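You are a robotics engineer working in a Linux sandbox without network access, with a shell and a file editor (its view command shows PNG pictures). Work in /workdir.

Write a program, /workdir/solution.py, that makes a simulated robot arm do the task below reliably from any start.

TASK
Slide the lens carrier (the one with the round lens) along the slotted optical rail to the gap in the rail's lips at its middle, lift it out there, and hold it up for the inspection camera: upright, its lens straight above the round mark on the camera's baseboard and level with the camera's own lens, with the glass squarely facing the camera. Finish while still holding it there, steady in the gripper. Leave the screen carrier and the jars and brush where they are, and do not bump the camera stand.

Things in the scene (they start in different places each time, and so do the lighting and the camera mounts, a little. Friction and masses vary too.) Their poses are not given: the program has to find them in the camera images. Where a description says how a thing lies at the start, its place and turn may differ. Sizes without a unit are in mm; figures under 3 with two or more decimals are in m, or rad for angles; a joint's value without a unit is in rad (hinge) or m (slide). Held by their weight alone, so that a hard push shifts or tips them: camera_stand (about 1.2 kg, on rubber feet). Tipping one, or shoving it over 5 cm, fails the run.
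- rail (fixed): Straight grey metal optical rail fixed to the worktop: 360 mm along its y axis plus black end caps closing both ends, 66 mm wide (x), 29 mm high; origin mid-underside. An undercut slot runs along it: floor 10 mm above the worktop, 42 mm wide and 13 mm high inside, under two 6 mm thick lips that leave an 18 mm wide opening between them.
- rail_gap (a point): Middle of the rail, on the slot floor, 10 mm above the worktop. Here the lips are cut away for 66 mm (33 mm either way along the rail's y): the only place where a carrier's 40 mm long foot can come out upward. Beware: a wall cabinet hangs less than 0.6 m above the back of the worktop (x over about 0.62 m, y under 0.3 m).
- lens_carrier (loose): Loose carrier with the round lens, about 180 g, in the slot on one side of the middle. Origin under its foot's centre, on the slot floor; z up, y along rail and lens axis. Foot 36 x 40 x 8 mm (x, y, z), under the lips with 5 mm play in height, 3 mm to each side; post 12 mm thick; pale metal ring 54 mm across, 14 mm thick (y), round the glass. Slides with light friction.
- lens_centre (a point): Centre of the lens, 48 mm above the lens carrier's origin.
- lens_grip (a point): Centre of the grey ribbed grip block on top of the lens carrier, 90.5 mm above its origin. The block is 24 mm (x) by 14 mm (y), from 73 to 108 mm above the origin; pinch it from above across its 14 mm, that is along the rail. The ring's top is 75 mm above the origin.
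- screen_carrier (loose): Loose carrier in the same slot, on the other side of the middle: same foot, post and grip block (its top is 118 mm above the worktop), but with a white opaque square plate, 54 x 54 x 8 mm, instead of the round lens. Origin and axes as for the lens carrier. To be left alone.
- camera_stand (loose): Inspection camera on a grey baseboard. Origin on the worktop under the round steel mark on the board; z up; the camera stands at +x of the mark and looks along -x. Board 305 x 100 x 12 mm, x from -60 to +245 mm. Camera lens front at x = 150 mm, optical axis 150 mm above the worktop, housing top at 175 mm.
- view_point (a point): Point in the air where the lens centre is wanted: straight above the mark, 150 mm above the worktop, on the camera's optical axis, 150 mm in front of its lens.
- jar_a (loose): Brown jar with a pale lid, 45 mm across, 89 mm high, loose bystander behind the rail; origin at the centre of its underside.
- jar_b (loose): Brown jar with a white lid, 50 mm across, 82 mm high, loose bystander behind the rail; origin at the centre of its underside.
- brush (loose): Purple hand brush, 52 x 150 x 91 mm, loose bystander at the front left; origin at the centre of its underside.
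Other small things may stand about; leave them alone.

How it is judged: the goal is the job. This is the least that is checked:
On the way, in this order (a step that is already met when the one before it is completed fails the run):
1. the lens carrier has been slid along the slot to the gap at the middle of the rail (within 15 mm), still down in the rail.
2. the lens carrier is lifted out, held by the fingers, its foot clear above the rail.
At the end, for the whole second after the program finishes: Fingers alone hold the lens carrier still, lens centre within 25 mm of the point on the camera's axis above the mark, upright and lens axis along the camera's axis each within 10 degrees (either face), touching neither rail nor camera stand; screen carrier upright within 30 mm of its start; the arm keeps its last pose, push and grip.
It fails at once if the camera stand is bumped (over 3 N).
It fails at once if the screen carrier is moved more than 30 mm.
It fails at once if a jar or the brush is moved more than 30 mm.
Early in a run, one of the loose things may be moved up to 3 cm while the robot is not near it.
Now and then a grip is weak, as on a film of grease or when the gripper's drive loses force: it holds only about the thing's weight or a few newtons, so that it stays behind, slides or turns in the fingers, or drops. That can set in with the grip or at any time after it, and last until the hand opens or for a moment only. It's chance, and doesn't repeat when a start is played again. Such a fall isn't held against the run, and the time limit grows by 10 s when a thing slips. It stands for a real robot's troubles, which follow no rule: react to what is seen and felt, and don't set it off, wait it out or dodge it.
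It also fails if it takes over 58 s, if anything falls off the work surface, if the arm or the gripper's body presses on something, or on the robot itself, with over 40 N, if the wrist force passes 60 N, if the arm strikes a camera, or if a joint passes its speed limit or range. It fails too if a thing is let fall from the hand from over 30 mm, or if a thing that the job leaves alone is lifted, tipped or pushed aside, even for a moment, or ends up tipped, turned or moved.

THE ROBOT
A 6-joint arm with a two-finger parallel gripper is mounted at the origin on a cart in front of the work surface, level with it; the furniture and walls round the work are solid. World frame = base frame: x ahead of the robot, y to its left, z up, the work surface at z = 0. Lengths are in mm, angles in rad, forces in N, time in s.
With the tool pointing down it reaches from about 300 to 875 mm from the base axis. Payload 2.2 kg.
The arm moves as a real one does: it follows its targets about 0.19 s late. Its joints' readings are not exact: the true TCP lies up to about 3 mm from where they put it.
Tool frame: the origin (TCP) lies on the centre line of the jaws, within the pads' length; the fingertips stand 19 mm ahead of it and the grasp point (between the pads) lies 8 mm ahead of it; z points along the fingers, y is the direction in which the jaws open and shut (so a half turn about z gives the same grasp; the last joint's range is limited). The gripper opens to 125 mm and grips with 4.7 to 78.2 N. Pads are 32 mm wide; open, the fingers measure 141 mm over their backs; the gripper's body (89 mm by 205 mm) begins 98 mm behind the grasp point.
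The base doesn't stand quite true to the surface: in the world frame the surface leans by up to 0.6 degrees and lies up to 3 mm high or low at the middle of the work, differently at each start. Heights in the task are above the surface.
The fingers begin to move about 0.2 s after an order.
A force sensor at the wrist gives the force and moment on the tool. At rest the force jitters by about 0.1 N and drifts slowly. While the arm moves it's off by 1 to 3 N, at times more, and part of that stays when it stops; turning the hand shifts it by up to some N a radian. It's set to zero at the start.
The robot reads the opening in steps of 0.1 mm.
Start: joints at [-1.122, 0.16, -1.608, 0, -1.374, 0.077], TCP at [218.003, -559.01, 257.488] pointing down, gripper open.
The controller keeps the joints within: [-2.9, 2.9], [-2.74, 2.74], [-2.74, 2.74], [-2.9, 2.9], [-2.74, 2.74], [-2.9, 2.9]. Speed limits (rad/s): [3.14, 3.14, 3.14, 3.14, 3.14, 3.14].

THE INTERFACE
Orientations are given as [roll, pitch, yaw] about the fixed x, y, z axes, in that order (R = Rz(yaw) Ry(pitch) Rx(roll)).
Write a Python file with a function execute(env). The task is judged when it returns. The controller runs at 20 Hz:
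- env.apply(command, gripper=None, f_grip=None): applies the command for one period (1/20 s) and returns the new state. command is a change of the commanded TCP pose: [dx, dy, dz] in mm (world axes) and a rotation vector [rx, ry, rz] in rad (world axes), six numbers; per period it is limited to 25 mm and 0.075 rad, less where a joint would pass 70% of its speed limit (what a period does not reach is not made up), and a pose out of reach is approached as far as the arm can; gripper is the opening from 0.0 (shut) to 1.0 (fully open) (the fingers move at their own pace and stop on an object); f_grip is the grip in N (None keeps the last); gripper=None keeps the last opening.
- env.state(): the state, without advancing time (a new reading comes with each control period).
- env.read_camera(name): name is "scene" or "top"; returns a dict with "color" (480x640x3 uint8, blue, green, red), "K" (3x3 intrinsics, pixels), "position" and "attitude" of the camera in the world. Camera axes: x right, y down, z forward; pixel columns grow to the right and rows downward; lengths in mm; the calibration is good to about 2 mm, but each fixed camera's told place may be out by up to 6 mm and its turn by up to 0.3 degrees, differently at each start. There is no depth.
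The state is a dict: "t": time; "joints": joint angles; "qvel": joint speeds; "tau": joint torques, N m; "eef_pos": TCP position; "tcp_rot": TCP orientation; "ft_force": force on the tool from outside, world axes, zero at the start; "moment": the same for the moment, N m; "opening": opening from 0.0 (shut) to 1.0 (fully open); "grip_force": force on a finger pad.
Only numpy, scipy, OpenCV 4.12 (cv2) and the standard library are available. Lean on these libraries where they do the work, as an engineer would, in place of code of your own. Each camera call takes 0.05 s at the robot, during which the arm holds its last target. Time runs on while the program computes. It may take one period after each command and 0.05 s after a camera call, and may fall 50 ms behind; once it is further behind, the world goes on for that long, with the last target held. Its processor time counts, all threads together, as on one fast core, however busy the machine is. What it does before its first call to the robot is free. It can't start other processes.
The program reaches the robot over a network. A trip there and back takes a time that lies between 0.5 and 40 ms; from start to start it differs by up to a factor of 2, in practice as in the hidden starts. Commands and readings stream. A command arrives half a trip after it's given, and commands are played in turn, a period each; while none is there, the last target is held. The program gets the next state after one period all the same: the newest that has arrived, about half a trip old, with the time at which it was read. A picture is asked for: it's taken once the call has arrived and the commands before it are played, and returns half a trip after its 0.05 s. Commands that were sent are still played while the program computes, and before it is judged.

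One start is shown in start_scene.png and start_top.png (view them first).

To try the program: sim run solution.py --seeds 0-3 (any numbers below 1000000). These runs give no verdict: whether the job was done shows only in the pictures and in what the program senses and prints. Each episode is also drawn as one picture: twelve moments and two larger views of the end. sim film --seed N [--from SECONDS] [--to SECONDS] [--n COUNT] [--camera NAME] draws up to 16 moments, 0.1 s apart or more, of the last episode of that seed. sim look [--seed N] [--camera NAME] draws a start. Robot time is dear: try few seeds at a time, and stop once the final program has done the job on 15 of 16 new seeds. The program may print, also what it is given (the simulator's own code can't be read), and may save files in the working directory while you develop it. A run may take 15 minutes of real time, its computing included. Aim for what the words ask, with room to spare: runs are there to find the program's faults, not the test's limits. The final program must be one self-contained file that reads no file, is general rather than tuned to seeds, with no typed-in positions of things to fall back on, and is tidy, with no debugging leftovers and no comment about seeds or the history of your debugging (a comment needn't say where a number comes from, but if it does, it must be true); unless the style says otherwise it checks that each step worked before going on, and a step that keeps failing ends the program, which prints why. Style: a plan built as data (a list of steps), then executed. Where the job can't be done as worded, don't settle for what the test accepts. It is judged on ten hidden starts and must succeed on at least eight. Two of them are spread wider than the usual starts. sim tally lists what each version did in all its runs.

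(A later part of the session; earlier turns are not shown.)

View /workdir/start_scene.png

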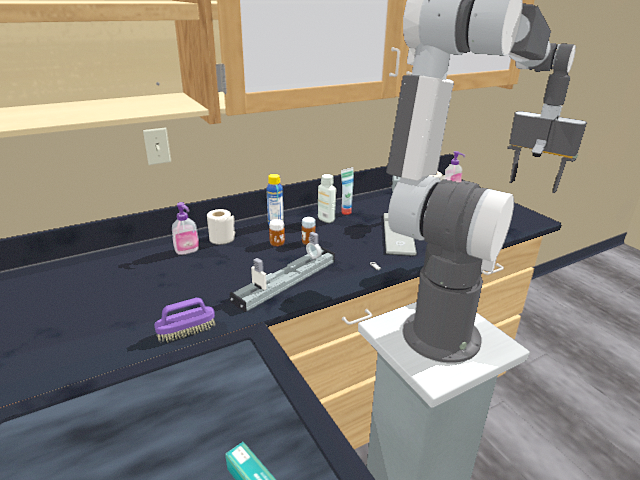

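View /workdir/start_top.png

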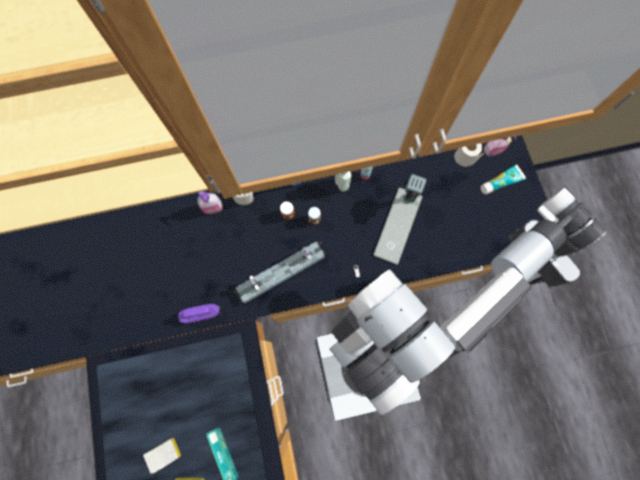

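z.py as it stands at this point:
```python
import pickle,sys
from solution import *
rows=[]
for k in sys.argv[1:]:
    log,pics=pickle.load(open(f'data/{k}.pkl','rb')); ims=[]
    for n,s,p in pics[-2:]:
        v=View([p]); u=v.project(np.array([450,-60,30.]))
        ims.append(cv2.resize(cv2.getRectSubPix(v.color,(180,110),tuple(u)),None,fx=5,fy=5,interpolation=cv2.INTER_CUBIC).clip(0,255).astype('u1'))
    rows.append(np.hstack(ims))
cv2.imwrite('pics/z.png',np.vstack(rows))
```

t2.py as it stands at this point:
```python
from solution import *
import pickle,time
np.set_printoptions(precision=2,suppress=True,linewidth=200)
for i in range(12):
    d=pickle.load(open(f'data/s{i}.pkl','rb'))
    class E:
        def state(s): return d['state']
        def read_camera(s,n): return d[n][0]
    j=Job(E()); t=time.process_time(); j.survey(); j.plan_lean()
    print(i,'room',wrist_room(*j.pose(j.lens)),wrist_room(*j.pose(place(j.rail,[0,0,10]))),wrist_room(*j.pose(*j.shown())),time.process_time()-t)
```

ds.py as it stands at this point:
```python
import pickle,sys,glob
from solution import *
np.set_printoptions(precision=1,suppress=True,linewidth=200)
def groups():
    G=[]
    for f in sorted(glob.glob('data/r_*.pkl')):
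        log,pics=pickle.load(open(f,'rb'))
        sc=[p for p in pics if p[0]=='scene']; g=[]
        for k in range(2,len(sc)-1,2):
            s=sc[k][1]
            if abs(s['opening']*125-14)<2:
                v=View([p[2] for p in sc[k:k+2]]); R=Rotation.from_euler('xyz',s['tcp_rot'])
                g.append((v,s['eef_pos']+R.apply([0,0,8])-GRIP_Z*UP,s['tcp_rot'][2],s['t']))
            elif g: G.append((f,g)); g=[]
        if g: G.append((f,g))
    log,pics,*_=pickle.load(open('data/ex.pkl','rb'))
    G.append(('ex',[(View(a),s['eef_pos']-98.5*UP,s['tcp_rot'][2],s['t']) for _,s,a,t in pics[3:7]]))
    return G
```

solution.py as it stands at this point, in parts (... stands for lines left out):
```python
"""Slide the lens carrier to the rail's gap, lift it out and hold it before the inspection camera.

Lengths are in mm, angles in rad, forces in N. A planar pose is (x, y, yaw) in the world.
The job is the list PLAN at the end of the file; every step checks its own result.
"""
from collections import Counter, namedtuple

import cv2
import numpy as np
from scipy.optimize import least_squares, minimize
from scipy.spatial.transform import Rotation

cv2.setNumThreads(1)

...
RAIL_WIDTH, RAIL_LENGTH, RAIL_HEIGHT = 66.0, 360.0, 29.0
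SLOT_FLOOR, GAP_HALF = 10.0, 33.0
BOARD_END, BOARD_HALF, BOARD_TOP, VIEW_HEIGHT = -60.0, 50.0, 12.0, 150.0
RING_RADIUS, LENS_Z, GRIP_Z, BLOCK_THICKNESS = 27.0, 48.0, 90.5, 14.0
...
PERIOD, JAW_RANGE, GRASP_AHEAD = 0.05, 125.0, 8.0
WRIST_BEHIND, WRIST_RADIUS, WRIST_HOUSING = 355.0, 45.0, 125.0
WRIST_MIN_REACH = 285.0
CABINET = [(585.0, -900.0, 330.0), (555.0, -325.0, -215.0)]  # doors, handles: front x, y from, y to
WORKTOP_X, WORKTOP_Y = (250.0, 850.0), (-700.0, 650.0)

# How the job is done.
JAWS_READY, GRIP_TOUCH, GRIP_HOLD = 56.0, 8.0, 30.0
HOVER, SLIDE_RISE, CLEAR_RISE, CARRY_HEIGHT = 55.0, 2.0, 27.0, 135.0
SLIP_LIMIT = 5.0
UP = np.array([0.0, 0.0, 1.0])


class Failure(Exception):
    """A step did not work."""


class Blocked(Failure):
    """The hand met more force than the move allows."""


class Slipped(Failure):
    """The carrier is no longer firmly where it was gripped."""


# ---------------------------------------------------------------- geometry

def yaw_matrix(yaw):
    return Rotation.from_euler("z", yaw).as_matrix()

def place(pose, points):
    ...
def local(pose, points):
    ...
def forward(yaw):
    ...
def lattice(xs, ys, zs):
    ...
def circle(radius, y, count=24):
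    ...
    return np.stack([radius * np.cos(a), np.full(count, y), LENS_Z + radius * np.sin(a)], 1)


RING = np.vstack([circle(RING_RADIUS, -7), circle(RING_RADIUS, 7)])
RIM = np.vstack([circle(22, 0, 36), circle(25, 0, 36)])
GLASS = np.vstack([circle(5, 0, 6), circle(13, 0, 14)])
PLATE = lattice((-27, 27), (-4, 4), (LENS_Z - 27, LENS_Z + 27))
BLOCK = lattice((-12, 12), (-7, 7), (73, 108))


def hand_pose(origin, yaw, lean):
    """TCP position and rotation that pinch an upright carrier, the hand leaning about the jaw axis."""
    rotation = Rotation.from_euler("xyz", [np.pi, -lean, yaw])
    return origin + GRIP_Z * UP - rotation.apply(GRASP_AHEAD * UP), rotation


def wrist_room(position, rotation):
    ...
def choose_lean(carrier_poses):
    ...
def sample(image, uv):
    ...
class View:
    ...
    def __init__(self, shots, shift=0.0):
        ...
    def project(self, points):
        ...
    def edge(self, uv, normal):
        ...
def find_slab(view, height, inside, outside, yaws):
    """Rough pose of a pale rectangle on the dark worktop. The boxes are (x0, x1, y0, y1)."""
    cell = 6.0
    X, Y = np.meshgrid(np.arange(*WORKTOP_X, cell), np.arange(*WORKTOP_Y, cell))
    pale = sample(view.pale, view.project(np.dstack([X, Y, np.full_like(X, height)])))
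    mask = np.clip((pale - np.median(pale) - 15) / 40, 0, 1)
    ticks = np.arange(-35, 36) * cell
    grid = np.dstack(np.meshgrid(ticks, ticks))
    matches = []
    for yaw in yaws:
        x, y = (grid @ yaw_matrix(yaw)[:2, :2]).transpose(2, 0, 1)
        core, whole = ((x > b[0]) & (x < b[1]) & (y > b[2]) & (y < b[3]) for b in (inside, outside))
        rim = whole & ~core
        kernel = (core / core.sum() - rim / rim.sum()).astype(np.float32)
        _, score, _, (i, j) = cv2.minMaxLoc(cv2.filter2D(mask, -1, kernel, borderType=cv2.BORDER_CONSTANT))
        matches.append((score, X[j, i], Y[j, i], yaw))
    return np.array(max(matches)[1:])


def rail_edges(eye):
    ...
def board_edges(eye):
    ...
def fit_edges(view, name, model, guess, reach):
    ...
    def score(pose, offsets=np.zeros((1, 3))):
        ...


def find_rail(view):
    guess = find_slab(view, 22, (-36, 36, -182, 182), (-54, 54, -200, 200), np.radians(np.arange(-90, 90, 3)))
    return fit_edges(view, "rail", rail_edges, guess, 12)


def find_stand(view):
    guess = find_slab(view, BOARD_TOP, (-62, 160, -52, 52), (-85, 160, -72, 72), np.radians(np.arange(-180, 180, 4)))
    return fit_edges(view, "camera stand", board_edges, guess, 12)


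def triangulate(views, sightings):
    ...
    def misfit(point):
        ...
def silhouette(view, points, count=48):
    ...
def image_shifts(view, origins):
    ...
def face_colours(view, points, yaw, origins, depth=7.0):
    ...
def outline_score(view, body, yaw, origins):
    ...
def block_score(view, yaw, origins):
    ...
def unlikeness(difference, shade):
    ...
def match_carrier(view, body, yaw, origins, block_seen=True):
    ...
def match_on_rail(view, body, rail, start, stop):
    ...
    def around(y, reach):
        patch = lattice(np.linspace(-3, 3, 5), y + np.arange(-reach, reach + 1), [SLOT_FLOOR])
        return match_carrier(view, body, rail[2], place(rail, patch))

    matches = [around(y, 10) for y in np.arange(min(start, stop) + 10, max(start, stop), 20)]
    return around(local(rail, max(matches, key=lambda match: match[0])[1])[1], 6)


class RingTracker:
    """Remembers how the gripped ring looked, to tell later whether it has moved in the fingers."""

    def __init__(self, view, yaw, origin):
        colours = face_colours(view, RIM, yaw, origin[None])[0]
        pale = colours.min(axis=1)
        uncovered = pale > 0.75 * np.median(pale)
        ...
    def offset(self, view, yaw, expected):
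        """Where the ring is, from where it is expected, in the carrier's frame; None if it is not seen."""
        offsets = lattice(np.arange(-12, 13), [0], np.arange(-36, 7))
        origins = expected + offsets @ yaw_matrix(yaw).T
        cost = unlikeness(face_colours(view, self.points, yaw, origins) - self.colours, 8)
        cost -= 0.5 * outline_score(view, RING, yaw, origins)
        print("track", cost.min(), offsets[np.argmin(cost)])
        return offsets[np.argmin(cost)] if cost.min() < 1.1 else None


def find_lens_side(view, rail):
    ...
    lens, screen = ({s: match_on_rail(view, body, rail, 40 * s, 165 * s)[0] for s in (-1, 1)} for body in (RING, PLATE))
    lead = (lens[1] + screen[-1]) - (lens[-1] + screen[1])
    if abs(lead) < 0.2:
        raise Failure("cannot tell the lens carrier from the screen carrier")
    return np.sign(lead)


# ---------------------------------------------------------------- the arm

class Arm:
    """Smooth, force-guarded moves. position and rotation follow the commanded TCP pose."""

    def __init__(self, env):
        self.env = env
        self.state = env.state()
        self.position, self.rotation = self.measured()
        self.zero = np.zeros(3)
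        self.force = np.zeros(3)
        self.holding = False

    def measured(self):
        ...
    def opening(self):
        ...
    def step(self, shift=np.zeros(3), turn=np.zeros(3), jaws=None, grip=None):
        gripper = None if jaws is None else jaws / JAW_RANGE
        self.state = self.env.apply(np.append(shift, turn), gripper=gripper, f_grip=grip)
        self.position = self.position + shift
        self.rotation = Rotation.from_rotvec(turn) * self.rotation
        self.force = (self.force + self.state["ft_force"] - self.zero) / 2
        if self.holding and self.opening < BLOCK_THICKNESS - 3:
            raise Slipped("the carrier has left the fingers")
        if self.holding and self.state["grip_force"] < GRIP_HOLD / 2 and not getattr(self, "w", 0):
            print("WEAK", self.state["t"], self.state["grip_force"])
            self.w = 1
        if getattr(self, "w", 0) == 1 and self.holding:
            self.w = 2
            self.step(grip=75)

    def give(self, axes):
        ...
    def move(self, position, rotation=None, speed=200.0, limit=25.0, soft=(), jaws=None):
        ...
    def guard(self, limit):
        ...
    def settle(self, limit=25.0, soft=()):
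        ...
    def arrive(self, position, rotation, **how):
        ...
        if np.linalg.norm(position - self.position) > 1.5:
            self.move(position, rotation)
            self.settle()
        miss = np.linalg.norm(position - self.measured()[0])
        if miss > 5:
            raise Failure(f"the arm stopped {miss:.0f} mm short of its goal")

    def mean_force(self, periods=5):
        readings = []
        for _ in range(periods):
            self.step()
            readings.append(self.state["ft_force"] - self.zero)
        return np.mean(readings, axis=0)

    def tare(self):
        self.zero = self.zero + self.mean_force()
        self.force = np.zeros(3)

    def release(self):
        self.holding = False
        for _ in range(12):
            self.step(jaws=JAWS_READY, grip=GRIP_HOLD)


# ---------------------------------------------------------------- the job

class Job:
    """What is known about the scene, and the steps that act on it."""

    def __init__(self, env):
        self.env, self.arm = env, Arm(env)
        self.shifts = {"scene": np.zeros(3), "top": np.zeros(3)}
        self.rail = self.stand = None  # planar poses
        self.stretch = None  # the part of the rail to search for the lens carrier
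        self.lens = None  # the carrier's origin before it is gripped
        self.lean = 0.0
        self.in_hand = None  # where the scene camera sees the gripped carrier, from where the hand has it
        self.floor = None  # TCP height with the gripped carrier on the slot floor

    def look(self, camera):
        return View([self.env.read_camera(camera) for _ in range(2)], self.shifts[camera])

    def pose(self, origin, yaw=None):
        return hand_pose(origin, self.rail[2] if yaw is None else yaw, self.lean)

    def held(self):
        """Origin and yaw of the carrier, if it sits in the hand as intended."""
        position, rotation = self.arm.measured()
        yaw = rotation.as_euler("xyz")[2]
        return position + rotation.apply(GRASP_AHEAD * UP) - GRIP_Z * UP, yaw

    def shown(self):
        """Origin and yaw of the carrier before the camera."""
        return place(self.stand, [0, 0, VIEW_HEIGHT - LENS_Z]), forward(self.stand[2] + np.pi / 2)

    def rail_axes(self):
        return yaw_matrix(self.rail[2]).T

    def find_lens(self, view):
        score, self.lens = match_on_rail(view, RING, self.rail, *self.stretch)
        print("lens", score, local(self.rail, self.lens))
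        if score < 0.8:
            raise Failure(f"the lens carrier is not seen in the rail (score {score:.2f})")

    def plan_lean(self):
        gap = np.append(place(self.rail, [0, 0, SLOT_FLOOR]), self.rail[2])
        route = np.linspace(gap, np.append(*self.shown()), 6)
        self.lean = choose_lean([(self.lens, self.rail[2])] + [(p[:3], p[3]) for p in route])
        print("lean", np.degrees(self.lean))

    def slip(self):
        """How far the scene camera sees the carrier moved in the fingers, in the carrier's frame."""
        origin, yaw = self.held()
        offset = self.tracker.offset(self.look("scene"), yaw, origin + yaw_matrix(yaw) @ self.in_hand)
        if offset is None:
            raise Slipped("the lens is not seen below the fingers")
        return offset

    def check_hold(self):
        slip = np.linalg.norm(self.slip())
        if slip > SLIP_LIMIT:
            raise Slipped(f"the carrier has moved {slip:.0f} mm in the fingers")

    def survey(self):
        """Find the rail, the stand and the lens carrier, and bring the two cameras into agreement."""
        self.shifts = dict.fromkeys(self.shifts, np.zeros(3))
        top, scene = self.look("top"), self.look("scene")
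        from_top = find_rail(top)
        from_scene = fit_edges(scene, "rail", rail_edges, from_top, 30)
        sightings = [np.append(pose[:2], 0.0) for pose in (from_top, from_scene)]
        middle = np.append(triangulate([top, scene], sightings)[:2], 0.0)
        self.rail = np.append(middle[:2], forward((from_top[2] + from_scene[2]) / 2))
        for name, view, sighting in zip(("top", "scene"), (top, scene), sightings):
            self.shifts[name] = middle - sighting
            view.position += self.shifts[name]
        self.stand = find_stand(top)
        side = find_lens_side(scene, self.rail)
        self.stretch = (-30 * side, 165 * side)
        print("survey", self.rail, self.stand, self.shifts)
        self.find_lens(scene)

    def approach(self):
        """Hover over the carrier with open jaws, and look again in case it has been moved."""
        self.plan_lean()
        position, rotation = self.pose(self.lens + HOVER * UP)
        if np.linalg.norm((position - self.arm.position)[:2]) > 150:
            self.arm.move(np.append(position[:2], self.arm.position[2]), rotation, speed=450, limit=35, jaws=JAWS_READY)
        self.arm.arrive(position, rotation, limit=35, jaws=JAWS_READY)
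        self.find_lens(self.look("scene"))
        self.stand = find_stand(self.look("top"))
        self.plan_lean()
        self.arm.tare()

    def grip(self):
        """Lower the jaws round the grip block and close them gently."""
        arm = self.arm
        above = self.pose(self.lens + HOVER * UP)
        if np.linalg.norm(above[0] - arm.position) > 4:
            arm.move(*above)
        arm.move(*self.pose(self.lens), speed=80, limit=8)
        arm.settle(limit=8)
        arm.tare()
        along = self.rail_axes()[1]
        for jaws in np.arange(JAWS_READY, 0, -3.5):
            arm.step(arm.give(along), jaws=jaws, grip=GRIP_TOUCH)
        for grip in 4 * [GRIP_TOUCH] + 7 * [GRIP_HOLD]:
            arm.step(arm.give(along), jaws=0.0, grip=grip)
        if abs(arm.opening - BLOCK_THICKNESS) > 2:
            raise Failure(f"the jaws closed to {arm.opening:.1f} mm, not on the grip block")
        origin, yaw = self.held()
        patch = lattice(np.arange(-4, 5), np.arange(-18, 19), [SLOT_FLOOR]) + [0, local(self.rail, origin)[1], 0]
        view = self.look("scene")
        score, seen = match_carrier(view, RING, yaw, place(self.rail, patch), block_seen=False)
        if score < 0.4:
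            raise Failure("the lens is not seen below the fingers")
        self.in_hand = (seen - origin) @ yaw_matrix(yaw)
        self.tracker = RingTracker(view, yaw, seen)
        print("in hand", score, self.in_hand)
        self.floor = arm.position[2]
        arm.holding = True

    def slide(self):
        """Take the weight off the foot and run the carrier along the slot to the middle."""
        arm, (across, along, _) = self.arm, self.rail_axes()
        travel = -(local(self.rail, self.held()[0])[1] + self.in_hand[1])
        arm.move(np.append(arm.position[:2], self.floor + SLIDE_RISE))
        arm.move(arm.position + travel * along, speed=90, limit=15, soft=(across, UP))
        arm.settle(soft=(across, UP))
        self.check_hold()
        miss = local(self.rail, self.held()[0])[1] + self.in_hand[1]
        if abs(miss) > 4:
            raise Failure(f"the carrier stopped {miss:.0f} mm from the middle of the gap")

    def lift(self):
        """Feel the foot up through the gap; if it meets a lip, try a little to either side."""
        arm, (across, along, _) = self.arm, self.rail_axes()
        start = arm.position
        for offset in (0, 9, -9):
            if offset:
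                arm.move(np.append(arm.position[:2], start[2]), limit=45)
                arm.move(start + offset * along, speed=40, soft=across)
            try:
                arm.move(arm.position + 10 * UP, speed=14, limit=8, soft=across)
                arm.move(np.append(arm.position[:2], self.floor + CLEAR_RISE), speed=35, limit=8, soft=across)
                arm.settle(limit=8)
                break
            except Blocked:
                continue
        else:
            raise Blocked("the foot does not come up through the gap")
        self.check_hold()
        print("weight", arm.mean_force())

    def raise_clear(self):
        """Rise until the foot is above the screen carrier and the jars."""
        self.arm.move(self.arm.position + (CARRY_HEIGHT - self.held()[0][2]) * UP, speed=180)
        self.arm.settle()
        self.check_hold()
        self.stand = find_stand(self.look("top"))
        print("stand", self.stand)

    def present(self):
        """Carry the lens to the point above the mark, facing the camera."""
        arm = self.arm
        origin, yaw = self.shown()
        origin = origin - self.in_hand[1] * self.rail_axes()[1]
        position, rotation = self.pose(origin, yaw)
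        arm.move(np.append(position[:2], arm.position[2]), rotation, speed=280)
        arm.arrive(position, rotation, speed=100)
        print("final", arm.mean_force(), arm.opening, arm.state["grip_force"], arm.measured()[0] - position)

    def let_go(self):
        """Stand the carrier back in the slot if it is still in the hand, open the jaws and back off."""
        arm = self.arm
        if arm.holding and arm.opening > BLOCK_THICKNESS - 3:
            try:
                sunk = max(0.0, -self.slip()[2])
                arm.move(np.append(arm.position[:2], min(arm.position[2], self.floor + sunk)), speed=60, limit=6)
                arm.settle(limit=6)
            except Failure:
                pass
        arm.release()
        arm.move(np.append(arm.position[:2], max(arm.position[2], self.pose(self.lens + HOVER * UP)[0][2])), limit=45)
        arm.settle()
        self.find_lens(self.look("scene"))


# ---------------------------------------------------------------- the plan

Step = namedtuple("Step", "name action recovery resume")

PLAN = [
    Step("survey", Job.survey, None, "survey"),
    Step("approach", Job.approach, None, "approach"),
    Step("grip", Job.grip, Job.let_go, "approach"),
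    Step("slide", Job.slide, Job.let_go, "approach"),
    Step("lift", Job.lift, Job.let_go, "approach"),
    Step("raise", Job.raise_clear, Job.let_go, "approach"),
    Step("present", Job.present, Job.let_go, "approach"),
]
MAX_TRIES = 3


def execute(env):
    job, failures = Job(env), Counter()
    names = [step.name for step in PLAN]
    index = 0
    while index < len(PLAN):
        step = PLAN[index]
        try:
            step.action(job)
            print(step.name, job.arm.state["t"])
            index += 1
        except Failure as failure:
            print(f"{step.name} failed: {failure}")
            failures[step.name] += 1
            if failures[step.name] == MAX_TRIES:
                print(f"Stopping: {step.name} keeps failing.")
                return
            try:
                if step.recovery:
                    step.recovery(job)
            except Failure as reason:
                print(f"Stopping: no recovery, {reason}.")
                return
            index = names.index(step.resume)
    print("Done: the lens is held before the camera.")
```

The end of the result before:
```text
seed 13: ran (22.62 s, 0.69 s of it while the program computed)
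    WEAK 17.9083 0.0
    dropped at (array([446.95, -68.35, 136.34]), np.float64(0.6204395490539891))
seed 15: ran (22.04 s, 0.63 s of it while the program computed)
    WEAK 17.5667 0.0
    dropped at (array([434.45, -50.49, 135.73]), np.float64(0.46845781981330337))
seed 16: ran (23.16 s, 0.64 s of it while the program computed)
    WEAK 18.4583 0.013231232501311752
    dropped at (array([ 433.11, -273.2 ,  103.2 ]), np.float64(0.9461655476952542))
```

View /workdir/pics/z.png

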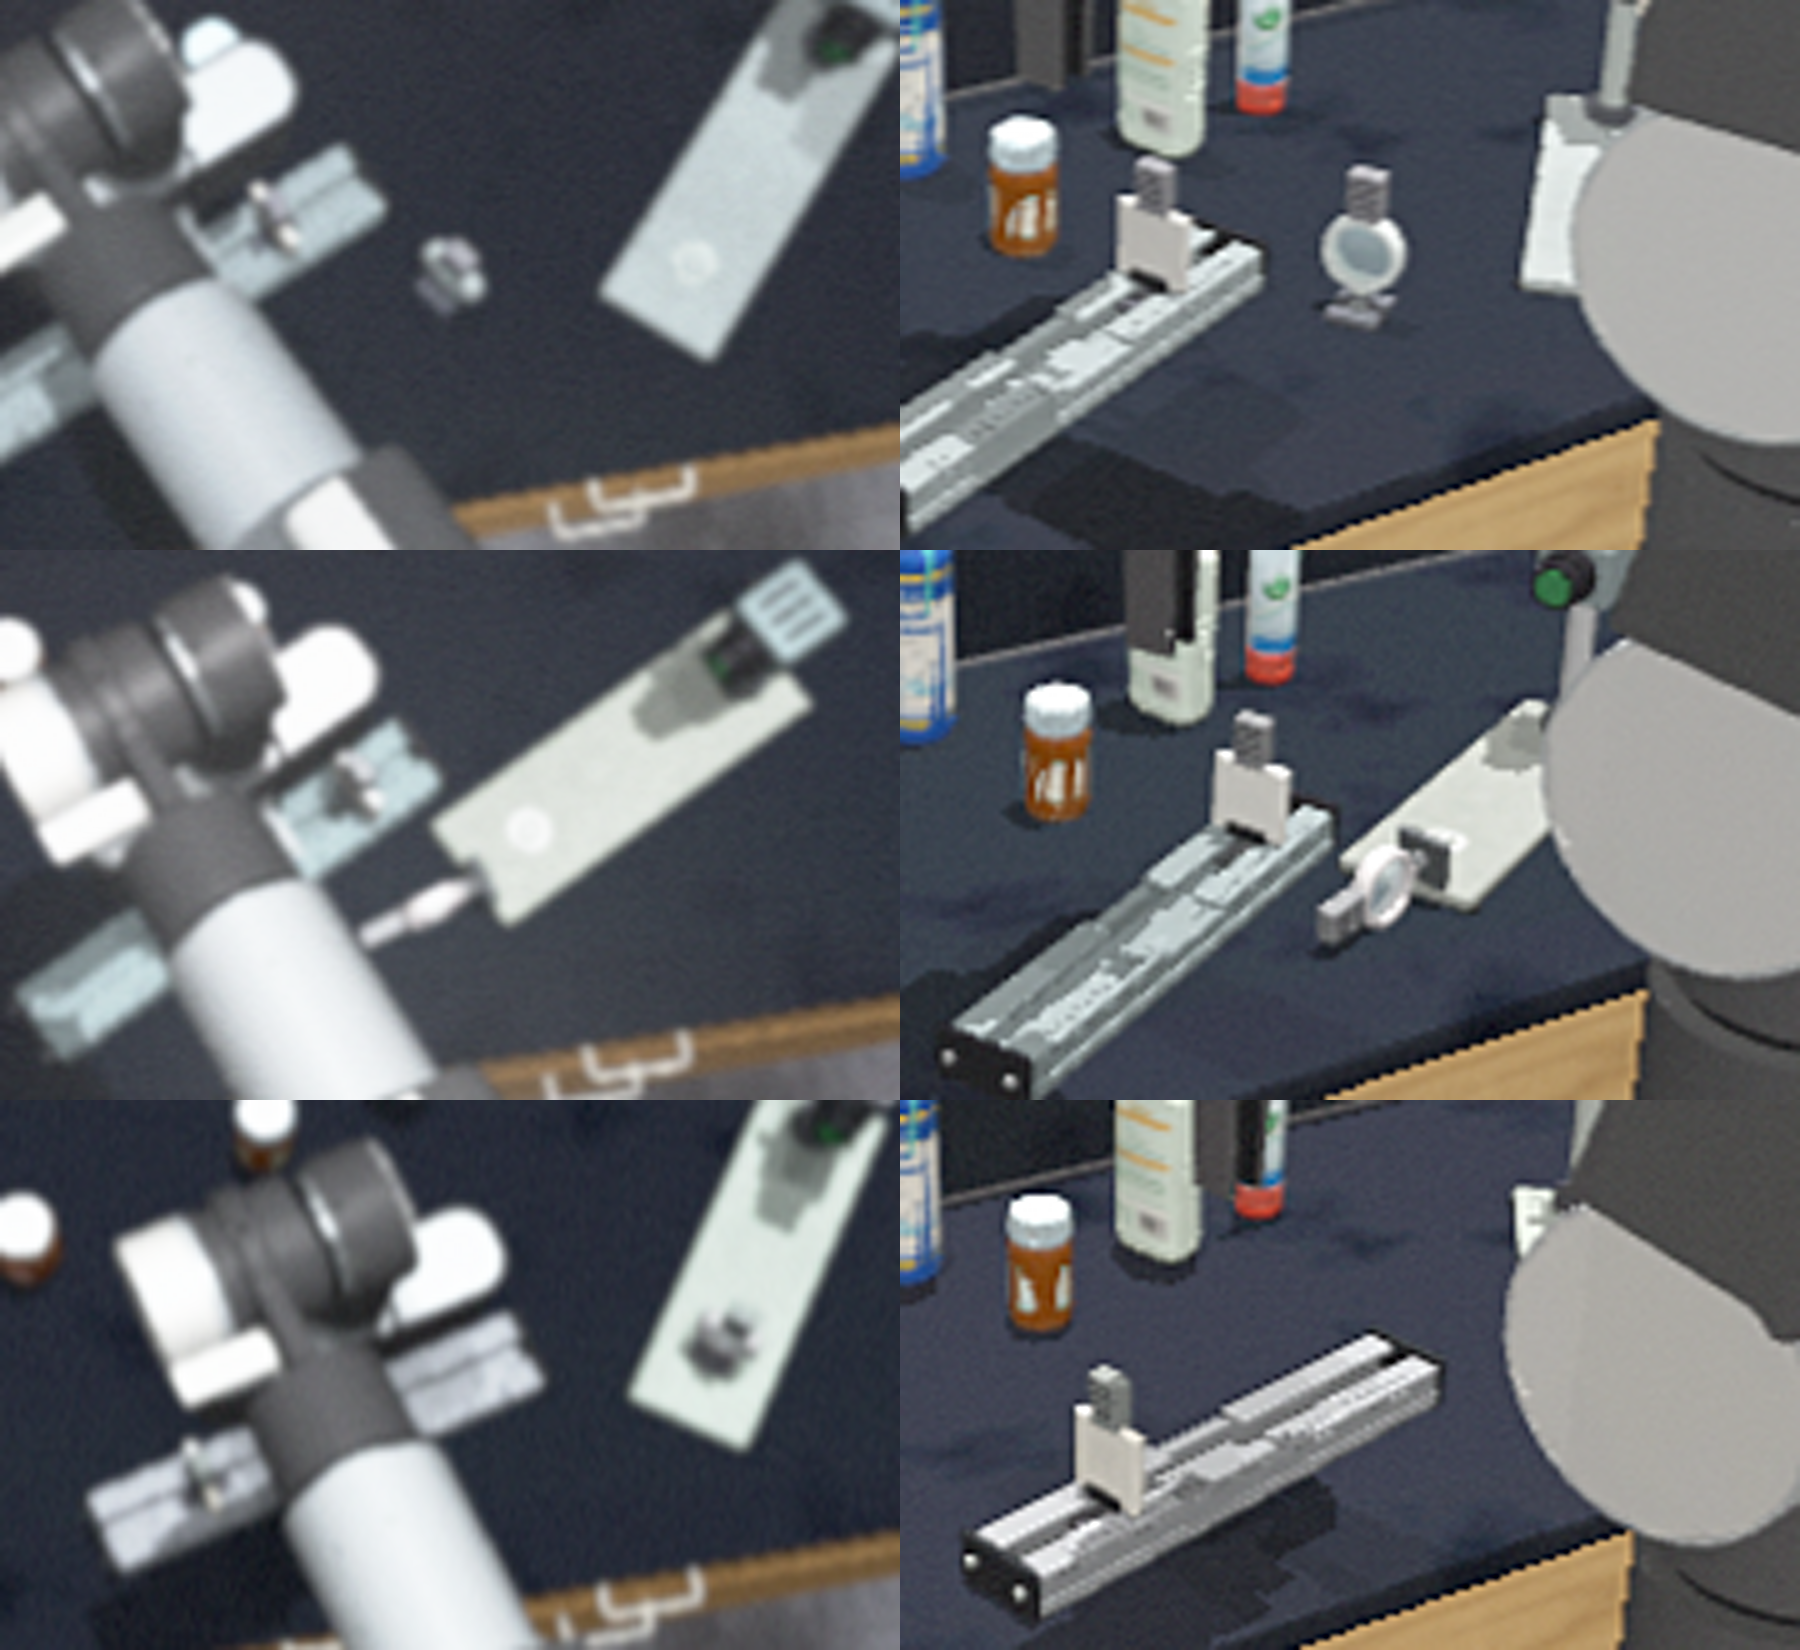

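```bash
cd /workdir; cat > z.py <<'E'
import pickle,sys,time
from solution import *
np.set_printoptions(precision=2,suppress=True,linewidth=200)
FOOT=lattice((-18,18),(-20,20),(0,8))
def find_fallen(before, after, near, yaw, height):
    origins = near + lattice(np.arange(-60, 61, 3), np.arange(-60, 61, 3), [0])
    origins[:, 2] = height(origins)
    middle, shifts = image_shifts(after, origins)
    corner = after.project(middle + LENS_Z * UP) - 14
    pixels = corner + lattice(np.arange(28), np.arange(28), [0])[:, :2]
    old, new = (sample(v.pale, pixels + shifts) for v in (before, after))
    res=[]
    for turn in yaw + np.radians(np.arange(-48, 49, 8)):
        labels = np.zeros((112, 112), np.uint8)
        for label, part in enumerate((FOOT, RING, BLOCK), 1):
            uv = (after.project(part @ yaw_matrix(turn).T + middle) - corner) * 4 + 1.5
            cv2.fillConvexPoly(labels, cv2.convexHull(np.rint(uv).astype(np.int32)), label)
        cover = cv2.resize(np.float32(labels[..., None] == [1, 2, 3]), (28, 28), interpolation=cv2.INTER_AREA)
        cover = cv2.GaussianBlur(cover, (0, 0), 1.0).reshape(-1, 3)
        rest = new - old * (1 - cover.sum(axis=1))
        shades = rest @ np.linalg.pinv(cover).T
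        err = ((rest - shades @ cover.T) ** 2).sum(1); tot=((new-old)**2).sum(1)
        gain = (tot-err)*(shades[:,1]>shades[:,0])
        k=np.argmax(gain); res.append((gain[k]/tot[k],gain[k]/1e3,np.degrees(turn),*origins[k],*shades[k]))
    return np.array(res)
for k,near,yaw,h in(('d_133077',[447,-68,0],.62,0),('d_100131',[434,-50,0],.47,0),('d_99649',[433,-273,0],.946,12)):
    log,pics=pickle.load(open(f'data/{k}.pkl','rb'))
    tp=[p[2] for p in pics if p[0]=='top']
    t=time.process_time()
    r=find_fallen(View(tp[4:6]),View(tp[6:8]),np.array(near,float),yaw,lambda o:h); print(k,time.process_time()-t); print(r[np.argsort(-r[:,1])[:4]])
    if k=='d_133077':
        v=View([p[2] for p in pics if p[0]=='scene'][-3:],np.array([1.27,3.69,0]))
        for y in range(20,70,8): print(y,match_carrier(v,RING,np.radians(y),r[0,3:6]+lattice(np.arange(-20,21),np.arange(-20,21),[0])))
E
python3 z.py
```

```text
d_133077 0.26747973
[[   0.96 1076.65   35.52  450.    -62.      0.    100.82  159.09  155.94]
 [   0.95 1064.84   27.52  450.    -62.      0.    100.4   159.95  154.86]
 [   0.94 1060.77   43.52  450.    -62.      0.    102.92  154.55  155.98]
 [   0.92 1029.72   19.52  450.    -62.      0.    102.57  158.99  155.46]]
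20 (np.float32(2.0586793), array([448., -64.,   0.]))
28 (np.float32(2.1261742), array([448., -64.,   0.]))
36 (np.float32(2.1481004), array([448., -64.,   0.]))
44 (np.float32(2.1483052), array([448., -64.,   0.]))
52 (np.float32(2.119383), array([448., -64.,   0.]))
60 (np.float32(2.1225863), array([448., -64.,   0.]))
68 (np.float32(2.1089165), array([448., -64.,   0.]))
d_100131 0.4519388799999997
[[   0.62 1553.98   74.93  383.    -32.      0.     80.73  157.85  246.93]
 [   0.58 1466.9    66.93  383.    -32.      0.     90.36  145.21  251.19]
 [   0.56 1404.48   58.93  383.    -32.      0.    104.47  131.81  250.6 ]
 [   0.55 1371.15   50.93  383.    -32.      0.    112.74  125.18  250.62]]
d_99649 0.63999052
[[   0.93 1656.7   102.2   433.   -273.     12.     83.02  108.73  145.28]
 [   0.93 1649.55   94.2   433.   -270.     12.     90.79  107.19  141.77]
 [   0.93 1648.69   86.2   433.   -270.     12.     93.72  109.02  142.49]
 [   0.92 1643.75   78.2   433.   -270.     12.     93.79  115.69  143.26]]
```

```bash
cd /workdir; python3 - <<'E'
s=open('solution.py').read()
def rep(a,b):
    global s
    assert s.count(a)==1,a
    s=s.replace(a,b)
rep('''The job is the list PLAN at the end of the file; every step checks its own result.''',
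'''The job is the list PLAN at the end of the file. Every step checks its own result, and a failed
step is answered with one of the recovery plans listed beside it.''')
rep('SLIP_LIMIT = 5.0\n','SLIP_LIMIT = np.array([3.5, 0.0, 6.0])  # in the carrier\'s frame; sideways it means a turn\n')
rep('''    """The carrier is no longer firmly where it was gripped."""
''','''    """The carrier is no longer held firmly where it was gripped."""


class Dropped(Failure):
    """The carrier has left the fingers."""
''')
rep('BLOCK = lattice((-12, 12), (-7, 7), (73, 108))\n','BLOCK = lattice((-12, 12), (-7, 7), (73, 108))\nFOOT = lattice((-18, 18), (-20, 20), (0, 8))\n')
rep('        print("track", cost.min(), offsets[np.argmin(cost)])\n','')
rep('''# ---------------------------------------------------------------- the arm
''','''def find_standing(before, after, yaw, origins):
    """The origin at which an upright carrier best explains how the top picture has changed."""
    size, fine = 28, 4
    middle, shifts = image_shifts(after, origins)
    corner = after.project(middle + LENS_Z * UP) - size / 2
    labels = np.zeros((size * fine, size * fine), np.uint8)
    for label, part in enumerate((FOOT, RING, BLOCK), 1):
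        uv = (after.project(part @ yaw_matrix(yaw).T + middle) - corner + 0.5) * fine
        cv2.fillConvexPoly(labels, cv2.convexHull(uv.astype(np.int32)), label)
    cover = cv2.resize(np.float32(labels[..., None] == [1, 2, 3]), (size, size), interpolation=cv2.INTER_AREA)
    cover = cv2.GaussianBlur(cover, (0, 0), 1.0).reshape(-1, 3)
    pixels = corner + lattice(np.arange(size), np.arange(size), [0])[:, :2]
    old, new = (sample(view.pale, pixels + shifts) for view in (before, after))
    parts = new - old * (1 - cover.sum(axis=1))
    shades = np.linalg.lstsq(cover, parts.T, rcond=None)[0].T
    change = np.sum((new - old) ** 2, axis=1)
    explained = change - np.sum((parts - shades @ cover.T) ** 2, axis=1)
    best = np.argmax(explained)
    if explained[best] < 0.78 * change[best]:
        raise Failure("the fallen carrier is not seen standing upright")
    return origins[best]


# ---------------------------------------------------------------- the arm
''')
rep('''        self.holding = False

    def measured''','''        self.holding = False  # while set, empty jaws interrupt a move
        self.firm = False  # while set, so does a loss of grip force

    def measured''')
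a=s.index('        if self.holding and self.opening <'); b=s.index('    def give')
s=s[:a]+'''        if self.holding and self.opening < BLOCK_THICKNESS - 3:
            self.holding = self.firm = False
            raise Dropped("the carrier has left the fingers")
        if self.firm and self.state["grip_force"] < 0.75 * GRIP_HOLD:
            self.firm = False
            raise Slipped(f"the grip has fallen to {self.state['grip_force']:.0f} N")

'''+s[b:]
a=s.index('    def mean_force')
s=s[:a]+'''    def tare(self):
        readings = []
        for _ in range(5):
            self.step()
            readings.append(self.state["ft_force"])
        self.zero, self.force = np.mean(readings, axis=0), np.zeros(3)

    def pinch(self):
        """Close the jaws gently on a grip block, then firmly."""
        jaw_axis = self.rotation.apply([0, 1, 0])
        for jaws in np.arange(JAWS_READY, 0, -3.5):
            self.step(self.give(jaw_axis), jaws=jaws, grip=GRIP_TOUCH)
        for grip in 4 * [GRIP_TOUCH] + 7 * [GRIP_HOLD]:
            self.step(self.give(jaw_axis), jaws=0.0, grip=grip)
        if abs(self.opening - BLOCK_THICKNESS) > 2:
            raise Failure(f"the jaws closed to {self.opening:.1f} mm, not on the grip block")

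    def release(self):
        self.holding = self.firm = False
        for _ in range(12):
            self.step(jaws=JAWS_READY, grip=GRIP_HOLD)
        if self.opening < JAWS_READY - 10:
            raise Failure("the jaws have not opened")


# ---------------------------------------------------------------- the job

class Job:
    """What is known about the scene, and the steps that act on it."""

    def __init__(self, env):
        self.env, self.arm = env, Arm(env)
        self.shifts = {"scene": np.zeros(3), "top": np.zeros(3)}  # corrections to the cameras' places
        self.rail = self.stand = None  # planar poses
        self.stretch = None  # the part of the rail to search for the lens carrier
        self.lens = None  # the carrier's origin before it is gripped
        self.lean = 0.0
        self.floor = None  # TCP height with the gripped carrier on the slot floor
        self.tracker = self.in_hand = None  # the ring's look, and its place in the hand, when gripped
        self.slip, self.slip_limit = np.zeros(3), SLIP_LIMIT
        self.gap = None  # the carrier's origin where it came up through the gap
        self.backdrop = None  # top view of the way to the stand, before the carrier goes there
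        self.fallen = None  # origin and yaw of a carrier dropped away from the rail

    def look(self, camera):
        return View([self.env.read_camera(camera) for _ in range(2)], self.shifts[camera])

    def pose(self, origin, yaw=None):
        return hand_pose(origin, self.rail[2] if yaw is None else yaw, self.lean)

    def held(self):
        """Origin and yaw of the carrier, if it sits in the hand as intended."""
        position, rotation = self.arm.measured()
        return position + rotation.apply(GRASP_AHEAD * UP) - GRIP_Z * UP, rotation.as_euler("xyz")[2]

    def shown(self):
        """Origin and yaw of the carrier before the camera."""
        return place(self.stand, [0, 0, VIEW_HEIGHT - LENS_Z]), forward(self.stand[2] + np.pi / 2)

    def rail_axes(self):
        """The directions across and along the rail."""
        return yaw_matrix(self.rail[2]).T[:2]

    def plan_lean(self, origin, yaw):
        """Lean the hand enough for a carrier gripped here to go by the gap to the camera."""
        gap = np.append(place(self.rail, [0, 0, SLOT_FLOOR]), self.rail[2])
        route = np.linspace(gap, np.append(*self.shown()), 6)
        self.lean = choose_lean([(origin, yaw)] + [(p[:3], p[3]) for p in route])

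    def travel(self, origin, yaw=None, height=CARRY_HEIGHT):
        """Go up to a height that clears the screen carrier and the jars, then across to above origin."""
        arm = self.arm
        position, rotation = self.pose(np.append(origin[:2], height), yaw)
        if position[2] > arm.position[2] + 3:
            arm.move(np.append(arm.position[:2], position[2]), speed=180)
        if np.linalg.norm(position - arm.position) > 4:
            arm.move(position, rotation, speed=280)

    def find_lens(self, view):
        score, self.lens = match_on_rail(view, RING, self.rail, *self.stretch)
        if score < 0.8:
            raise Failure(f"the lens carrier is not seen in the rail (score {score:.2f})")

    def lower_jaws(self, origin, yaw=None):
        self.arm.move(*self.pose(origin, yaw), speed=80, limit=8)
        self.arm.settle(limit=8)
        self.arm.tare()

    def measure_slip(self):
        """Look how far the carrier has moved in the fingers; False if it is not seen."""
        origin, yaw = self.held()
        slip = self.tracker.offset(self.look("scene"), yaw, origin + yaw_matrix(yaw) @ self.in_hand)
        if slip is not None:
            self.slip = slip
        return slip is not None

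    def check_hold(self):
        if not self.measure_slip():
            raise Slipped("the lens is not seen below the fingers")
        if np.any(np.abs(self.slip) > self.slip_limit):
            raise Slipped(f"the carrier has moved {np.linalg.norm(self.slip):.0f} mm in the fingers")

    def note_fall(self):
        origin, yaw = self.held()
        x, y, z = local(self.rail, origin)
        back_in_slot = abs(x) < 15 and (abs(y) < 20 or z < RAIL_HEIGHT)
        self.fallen = None if back_in_slot else (origin, yaw)

    # The steps of the job.

    def survey(self):
        """Find the rail, the stand and the lens carrier, and bring the two cameras into agreement."""
        top, scene = self.look("top"), self.look("scene")
        from_top = find_rail(top)
        from_scene = fit_edges(scene, "rail", rail_edges, from_top, 30)
        sightings = [np.append(pose[:2], 0.0) for pose in (from_top, from_scene)]
        middle = np.append(triangulate([top, scene], sightings)[:2], 0.0)
        self.rail = np.append(middle[:2], forward((from_top[2] + from_scene[2]) / 2))
        for name, view, sighting in zip(("top", "scene"), (top, scene), sightings):
            self.shifts[name] += middle - sighting
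            view.position += middle - sighting
        self.stand = find_stand(top)
        side = find_lens_side(scene, self.rail)
        self.stretch = (-30 * side, 165 * side)
        self.find_lens(scene)

    def approach(self):
        """Hover over the carrier with open jaws, and look again in case something has been moved."""
        arm = self.arm
        self.plan_lean(self.lens, self.rail[2])
        position, rotation = self.pose(self.lens + HOVER * UP)
        if np.linalg.norm((position - arm.position)[:2]) > 50:
            arm.move(np.append(position[:2], arm.position[2]), rotation, speed=450, limit=35, jaws=JAWS_READY)
        arm.arrive(position, rotation, limit=35, jaws=JAWS_READY)
        self.find_lens(self.look("scene"))
        self.stand = find_stand(self.look("top"))
        lean = self.lean
        self.plan_lean(self.lens, self.rail[2])
        if self.lean != lean or np.linalg.norm(self.pose(self.lens + HOVER * UP)[0] - position) > 5:
            arm.arrive(*self.pose(self.lens + HOVER * UP))
        arm.tare()

    def grip(self):
        """Pinch the grip block and see how the ring sits below the fingers."""
        self.lower_jaws(self.lens)
        self.arm.pinch()
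        origin, yaw = self.held()
        patch = lattice(np.arange(-4, 5), local(self.rail, origin)[1] + np.arange(-20, 21), [SLOT_FLOOR])
        view = self.look("scene")
        score, seen = match_carrier(view, RING, yaw, place(self.rail, patch), block_seen=False)
        if score < 0.4:
            raise Failure("the lens is not seen below the fingers")
        self.tracker = RingTracker(view, yaw, seen)
        # The jaws have centred the carrier along the rail, so any offset seen that way is the cameras' error.
        along = self.rail_axes()[1]
        error = (seen - origin) @ along * along
        for estimate in (self.rail, self.stand, *self.shifts.values()):
            estimate[:2] -= error[:2]
        self.in_hand = (seen - error - origin) @ yaw_matrix(yaw)
        self.slip, self.slip_limit = np.zeros(3), SLIP_LIMIT
        self.floor = self.arm.position[2]
        self.arm.holding = True

    def slide(self):
        """Take the weight off the foot and run the carrier along the slot to the middle."""
        arm, (across, along) = self.arm, self.rail_axes()
        distance = -local(self.rail, self.held()[0])[1]
        arm.move(arm.position + SLIDE_RISE * UP)
        arm.move(arm.position + distance * along, speed=90, limit=15, soft=(across, UP))
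        arm.settle(soft=(across, UP))
        self.check_hold()
        miss = local(self.rail, self.held()[0])[1]
        if abs(miss) > 4:
            raise Failure(f"the carrier stopped {abs(miss):.0f} mm from the middle of the gap")

    def lift(self):
        """Feel the foot up through the gap; if it meets a lip, try a little to either side."""
        arm, (across, along) = self.arm, self.rail_axes()
        arm.firm = True
        start = arm.position
        for offset in (0, 9, -9):
            if offset:
                arm.move(np.append(arm.position[:2], start[2]), limit=45)
                arm.move(start + offset * along, speed=40, limit=45, soft=across)
            try:
                arm.move(arm.position + 10 * UP, speed=14, limit=8, soft=across)
                arm.move(np.append(arm.position[:2], self.floor + CLEAR_RISE), speed=35, limit=8, soft=across)
                arm.settle(limit=8)
                break
            except Blocked:
                continue
        else:
            raise Blocked("the foot does not come up through the gap")
        self.gap = self.held()[0]
        self.check_hold()

    def raise_clear(self):
        """Hold the carrier high over the gap, where both it and the stand can be seen, for a last look."""
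        self.travel(self.gap)
        self.arm.settle()
        self.backdrop = self.look("top")
        self.stand = find_stand(self.backdrop)
        self.check_hold()

    def present(self):
        """Carry the lens to the point above the mark, facing the camera."""
        origin, yaw = self.shown()
        origin = origin - yaw_matrix(yaw) @ self.slip
        self.travel(origin, yaw)
        self.arm.arrive(*self.pose(origin, yaw), speed=100)

    # The steps of the recoveries.

    def set_down(self):
        """Stand the carrier back on the slot floor, if it is still in the hand."""
        arm, across = self.arm, self.rail_axes()[0]
        arm.firm = False
        if not arm.holding:
            return
        arm.settle(limit=45)
        origin = self.held()[0]
        if self.gap is not None and np.linalg.norm((origin - self.gap)[:2]) > 3:
            self.travel(self.gap, height=CARRY_HEIGHT + 25)
            arm.settle()

        def foot_height():
            self.measure_slip()
            return arm.measured()[0][2] + self.slip[2] - self.floor

        height = foot_height()
        if height > CLEAR_RISE + 20:
            sideways = self.slip[0] - np.clip(self.slip[0], -1.5, 1.5)
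            arm.move(arm.position - sideways * across - (height - CLEAR_RISE - 5) * UP)
            arm.settle()
            height = foot_height()
        for nudge in (0, 4, -8):
            if height < 4:
                return
            if nudge:
                arm.move(arm.position + 4 * UP, limit=45)
                arm.move(arm.position + nudge * across, limit=45)
                arm.settle(limit=45)
                height += 4
            arm.tare()
            with suppress(Blocked):
                arm.move(arm.position - (height - 1) * UP, speed=30, limit=6, soft=across)
                arm.settle(limit=6)
            height = foot_height()
        if height >= 4:
            raise Failure("the carrier does not go back down into the slot")

    def let_go(self):
        """Open the jaws, back off and find the carrier in the rail again."""
        arm = self.arm
        arm.release()
        self.gap = None
        rise = max(0.0, self.pose(self.lens + HOVER * UP)[0][2] - arm.position[2])
        arm.move(arm.position + rise * UP, limit=45)
        arm.settle()
        self.find_lens(self.look("scene"))

    def seek(self):
        """Get the arm out of the top camera's way and find the carrier where it has fallen."""
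        self.arm.release()
        self.travel(self.gap)
        self.arm.settle()
        near, yaw = self.fallen
        ticks = np.arange(-60, 61, 2)
        origins = lattice(near[0] + ticks, near[1] + ticks, [0])
        x, y, _ = local(self.stand, origins).T
        origins[(x > BOARD_END) & (np.abs(y) < BOARD_HALF), 2] = BOARD_TOP
        self.fallen = find_standing(self.backdrop, self.look("top"), yaw, origins), yaw

    def pick_up(self):
        """Pinch the fallen carrier where it stands."""
        arm, (origin, yaw) = self.arm, self.fallen
        self.plan_lean(origin, yaw)
        self.travel(origin, yaw)
        arm.arrive(*self.pose(origin + HOVER * UP, yaw))
        arm.tare()
        self.lower_jaws(origin, yaw)
        arm.pinch()
        arm.holding = arm.firm = True
        self.fallen = None
        self.slip_limit = SLIP_LIMIT + [6, 0, 4]  # this grip is not quite where the first one was


# ---------------------------------------------------------------- the plan

Step = namedtuple("Step", "name action")

LOOK = [Step("survey", Job.survey)]
APPROACH = [Step("approach", Job.approach)]
TAKE_OUT = [Step("grip", Job.grip), Step("slide", Job.slide), Step("lift", Job.lift)]
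SHOW = [Step("raise", Job.raise_clear), Step("present", Job.present)]

PLAN = LOOK + APPROACH + TAKE_OUT + SHOW
REGRIP = [Step("set down", Job.set_down), Step("let go", Job.let_go)] + APPROACH + TAKE_OUT + SHOW
RETRIEVE = [Step("seek", Job.seek), Step("pick up", Job.pick_up)] + SHOW
MAX_TRIES = 3


def recovery(job, steps, failure):
    """The plan to follow now that the first of steps has failed."""
    if isinstance(failure, Dropped):
        job.note_fall()
    if steps[0] in LOOK + APPROACH:
        return steps
    return RETRIEVE if job.fallen else REGRIP


def execute(env):
    job, steps, failures = Job(env), PLAN, Counter()
    while steps:
        step = steps[0]
        try:
            step.action(job)
            steps = steps[1:]
        except Failure as failure:
            print(f"{step.name} failed: {failure}")
            failures[step.name] += 1
            if failures[step.name] == MAX_TRIES:
                print(f"Stopping: {step.name} keeps failing.")
                return
            steps = recovery(job, steps, failure)
    print("Done: the lens is held before the camera.")
'''
rep('from collections import Counter, namedtuple\n','from collections import Counter, namedtuple\nfrom contextlib import suppress\n')
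open('solution.py','w').write(s)
E
cat > z.py <<'E'
import pickle,glob
import solution
from solution import *
from ds import groups
np.set_printoptions(precision=2,suppress=True,linewidth=200)
# flip margin of the stand
src=open('solution.py').read().replace("return np.array(max(matches)[1:])","b=max(matches); print('%.2f flip %.2f'%(b[0],max(m[0] for m in matches if np.cos(m[3]-b[3])<0)),end=' | '); return np.array(b[1:])")
ns={}; exec(src,ns)
for i in range(12): ns['find_stand'](View(pickle.load(open(f'data/s{i}.pkl','rb'))['top']))
print()
for f in sorted(glob.glob('data/r_*.pkl')):
    log,pics=pickle.load(open(f,'rb')); tp=[p[2] for p in pics if p[0]=='top']
    print(f,[ns['find_stand'](View(tp[k:k+2])) for k in range(0,min(6,len(tp)-1),2)])
for k,near,yaw,h in(('d_133077',[447,-68,0],.62,0),('d_100131',[434,-50,0],.47,0),('d_99649',[433,-273,0],.946,12)):
    log,pics=pickle.load(open(f'data/{k}.pkl','rb')); tp=[p[2] for p in pics if p[0]=='top']
    ns={}; exec(open('solution.py').read().replace("    if explained[best] <","    print(explained[best]/change[best],origins[best])\n    if 0 and explained[best] <"),ns)
    ns['find_standing'](View(tp[4:6]),View(tp[6:8]),yaw,near+lattice(np.arange(-60,61,2),np.arange(-60,61,2),[h]))
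ns={}; exec(open('solution.py').read().replace("return offsets[np.argmin(cost)] if cost.min() < 1.1 else None","return round(float(cost.min()),2)"),ns)
for f,g in groups():
    v,o,yaw,t=g[0]; sc,seen=match_carrier(v,RING,yaw,o+lattice(np.arange(-20,21),[0],np.arange(-20,21))@yaw_matrix(yaw).T,False)
    T=ns['RingTracker'](v,yaw,seen); d=seen-o
    print(f,[T.offset(v,y,o+d) for v,o,y,t in g[1:4]],[T.offset(v,y,o+d+e) for v,o,y,t in g[1:4] for e in([0,0,90],[0,0,-50])])
E
python3 z.py
```

```text
0.90 flip 0.79 | 0.90 flip 0.79 | 0.90 flip 0.80 | 0.90 flip 0.77 | 0.87 flip 0.75 | 0.91 flip 0.80 | 0.88 flip 0.79 | 0.88 flip 0.75 | 0.88 flip 0.75 | 0.88 flip 0.78 | 0.92 flip 0.80 | 0.89 flip 0.81 | 
0.89 flip 0.78 | 0.86 flip 0.79 | 0.86 flip 0.80 | data/r_100131.pkl [array([ 420.4 , -139.67,   -1.1 ]), array([ 439.95, -124.11,   -1.1 ]), array([ 440.08, -123.91,   -1.1 ])]
0.88 flip 0.75 | 0.87 flip 0.75 | data/r_104332.pkl [array([ 441.59, -228.39,   -0.71]), array([ 456.86, -225.31,   -0.71])]
0.87 flip 0.78 | 0.88 flip 0.76 | 0.88 flip 0.75 | data/r_108561.pkl [array([ 536.42, -376.82,   -0.61]), array([ 554.98, -368.91,   -0.61]), array([ 554.98, -368.91,   -0.61])]
0.88 flip 0.75 | 0.89 flip 0.77 | 0.89 flip 0.77 | data/r_116526.pkl [array([ 552.08, -258.04,   -0.75]), array([ 537.73, -265.71,   -0.75]), array([ 537.85, -265.6 ,   -0.75])]
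0.90 flip 0.79 | 0.90 flip 0.80 | 0.90 flip 0.80 | data/r_116588.pkl [array([ 450.39, -188.23,   -0.73]), array([ 450.99, -205.34,   -0.73]), array([ 450.96, -205.2 ,   -0.73])]
0.88 flip 0.79 | 0.89 flip 0.78 | data/r_119461.pkl [array([ 505.71, -367.96,   -0.65]), array([ 529.14, -370.58,   -0.65])]
0.92 flip 0.80 | 0.92 flip 0.81 | 0.92 flip 0.82 | data/r_123751.pkl [array([ 430.84, -239.8 ,   -0.7 ]), array([ 437.41, -259.4 ,   -0.7 ]), array([ 437.23, -259.53,   -0.7 ])]
0.91 flip 0.79 | 0.92 flip 0.79 | 0.92 flip 0.79 | data/r_133077.pkl [array([ 434.66, -225.03,   -0.75]), array([ 428.3 , -251.93,   -0.76]), array([ 428.46, -251.78,   -0.76])]
0.91 flip 0.82 | 0.89 flip 0.80 | 0.89 flip 0.80 | data/r_91673.pkl [array([ 432.31, -242.35,   -0.96]), array([ 453.85, -248.07,   -0.96]), array([ 453.8 , -247.94,   -0.96])]
0.88 flip 0.75 | 0.88 flip 0.75 | 0.88 flip 0.75 | data/r_93066.pkl [array([ 467.63, -123.59,   -1.17]), array([ 454.6 , -114.43,   -1.17]), array([ 454.59, -114.54,   -1.17])]
0.89 flip 0.81 | 0.91 flip 0.80 | 0.91 flip 0.80 | data/r_94058.pkl [array([ 393.14, -352.02,   -1.12]), array([ 384.45, -326.45,   -1.12]), array([ 384.77, -326.53,   -1.12])]
0.87 flip 0.73 | 0.86 flip 0.73 | 0.86 flip 0.74 | data/r_99649.pkl [array([ 438.52, -257.92,   -0.63]), array([ 431.39, -275.07,   -0.63]), array([ 431.43, -275.32,   -0.62])]
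0.9572914 [451. -62.   0.]
0.5116498 [382. -32.   0.]
0.91789347 [ 427. -265.   12.]
data/r_100131.pkl [0.12, 0.12, 0.23] [1.29, 1.86, 1.24, 1.89, 1.22, 1.89]
data/r_104332.pkl [0.13, 0.14, 0.03] [1.28, 1.38, 1.25, 1.25, 1.25, 1.77]
data/r_108561.pkl [0.21, 0.35, 0.37] [1.17, 1.8, 1.24, 1.73, 1.25, 1.75]
data/r_108561.pkl [0.22, 0.29, 0.28] [1.2, 1.79, 1.3, 1.81, 1.29, 1.81]
data/r_108561.pkl [0.2, 0.32] [1.18, 1.79, 1.24, 1.77]
data/r_116526.pkl [0.45, 0.51, 0.5] [0.99, 1.23, 1.09, 1.08, 1.11, 1.07]
data/r_116526.pkl [0.36, 0.35, 0.32] [1.07, 1.27, 1.19, 1.03, 1.15, 1.04]
data/r_116526.pkl [0.35, 0.36] [1.14, 1.35, 1.25, 1.14]
data/r_116588.pkl [0.14, 0.1, 0.16] [1.32, 1.54, 1.32, 1.42, 1.42, 2.02]
data/r_119461.pkl [0.25, 0.26, 0.23] [0.88, 1.47, 0.95, 1.46, 1.14, 1.62]
data/r_123751.pkl [-0.05, -0.04, 0.16] [1.09, 1.3, 1.09, 1.21, 1.03, 1.73]
data/r_133077.pkl [0.07, 0.19, 0.26] [1.31, 1.39, 1.27, 1.2, 1.26, 2.09]
data/r_91673.pkl [0.28, 0.19, 0.45] [1.12, 1.07, 1.14, 0.9, 1.4, 1.16]
data/r_93066.pkl [0.22, 0.13, 0.4] [1.23, 1.36, 1.23, 1.41, 1.2, 1.84]
data/r_94058.pkl [0.07, 0.12, 0.14] [1.56, 1.7, 1.6, 1.71, 1.65, 2.1]
data/r_99649.pkl [0.25, 0.29, 0.29] [1.13, 1.42, 1.13, 1.2, 1.16, 1.82]
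ex [0.15, 0.01, 0.12] [1.15, 1.61, 1.16, 1.36, 1.24, 1.87]
```

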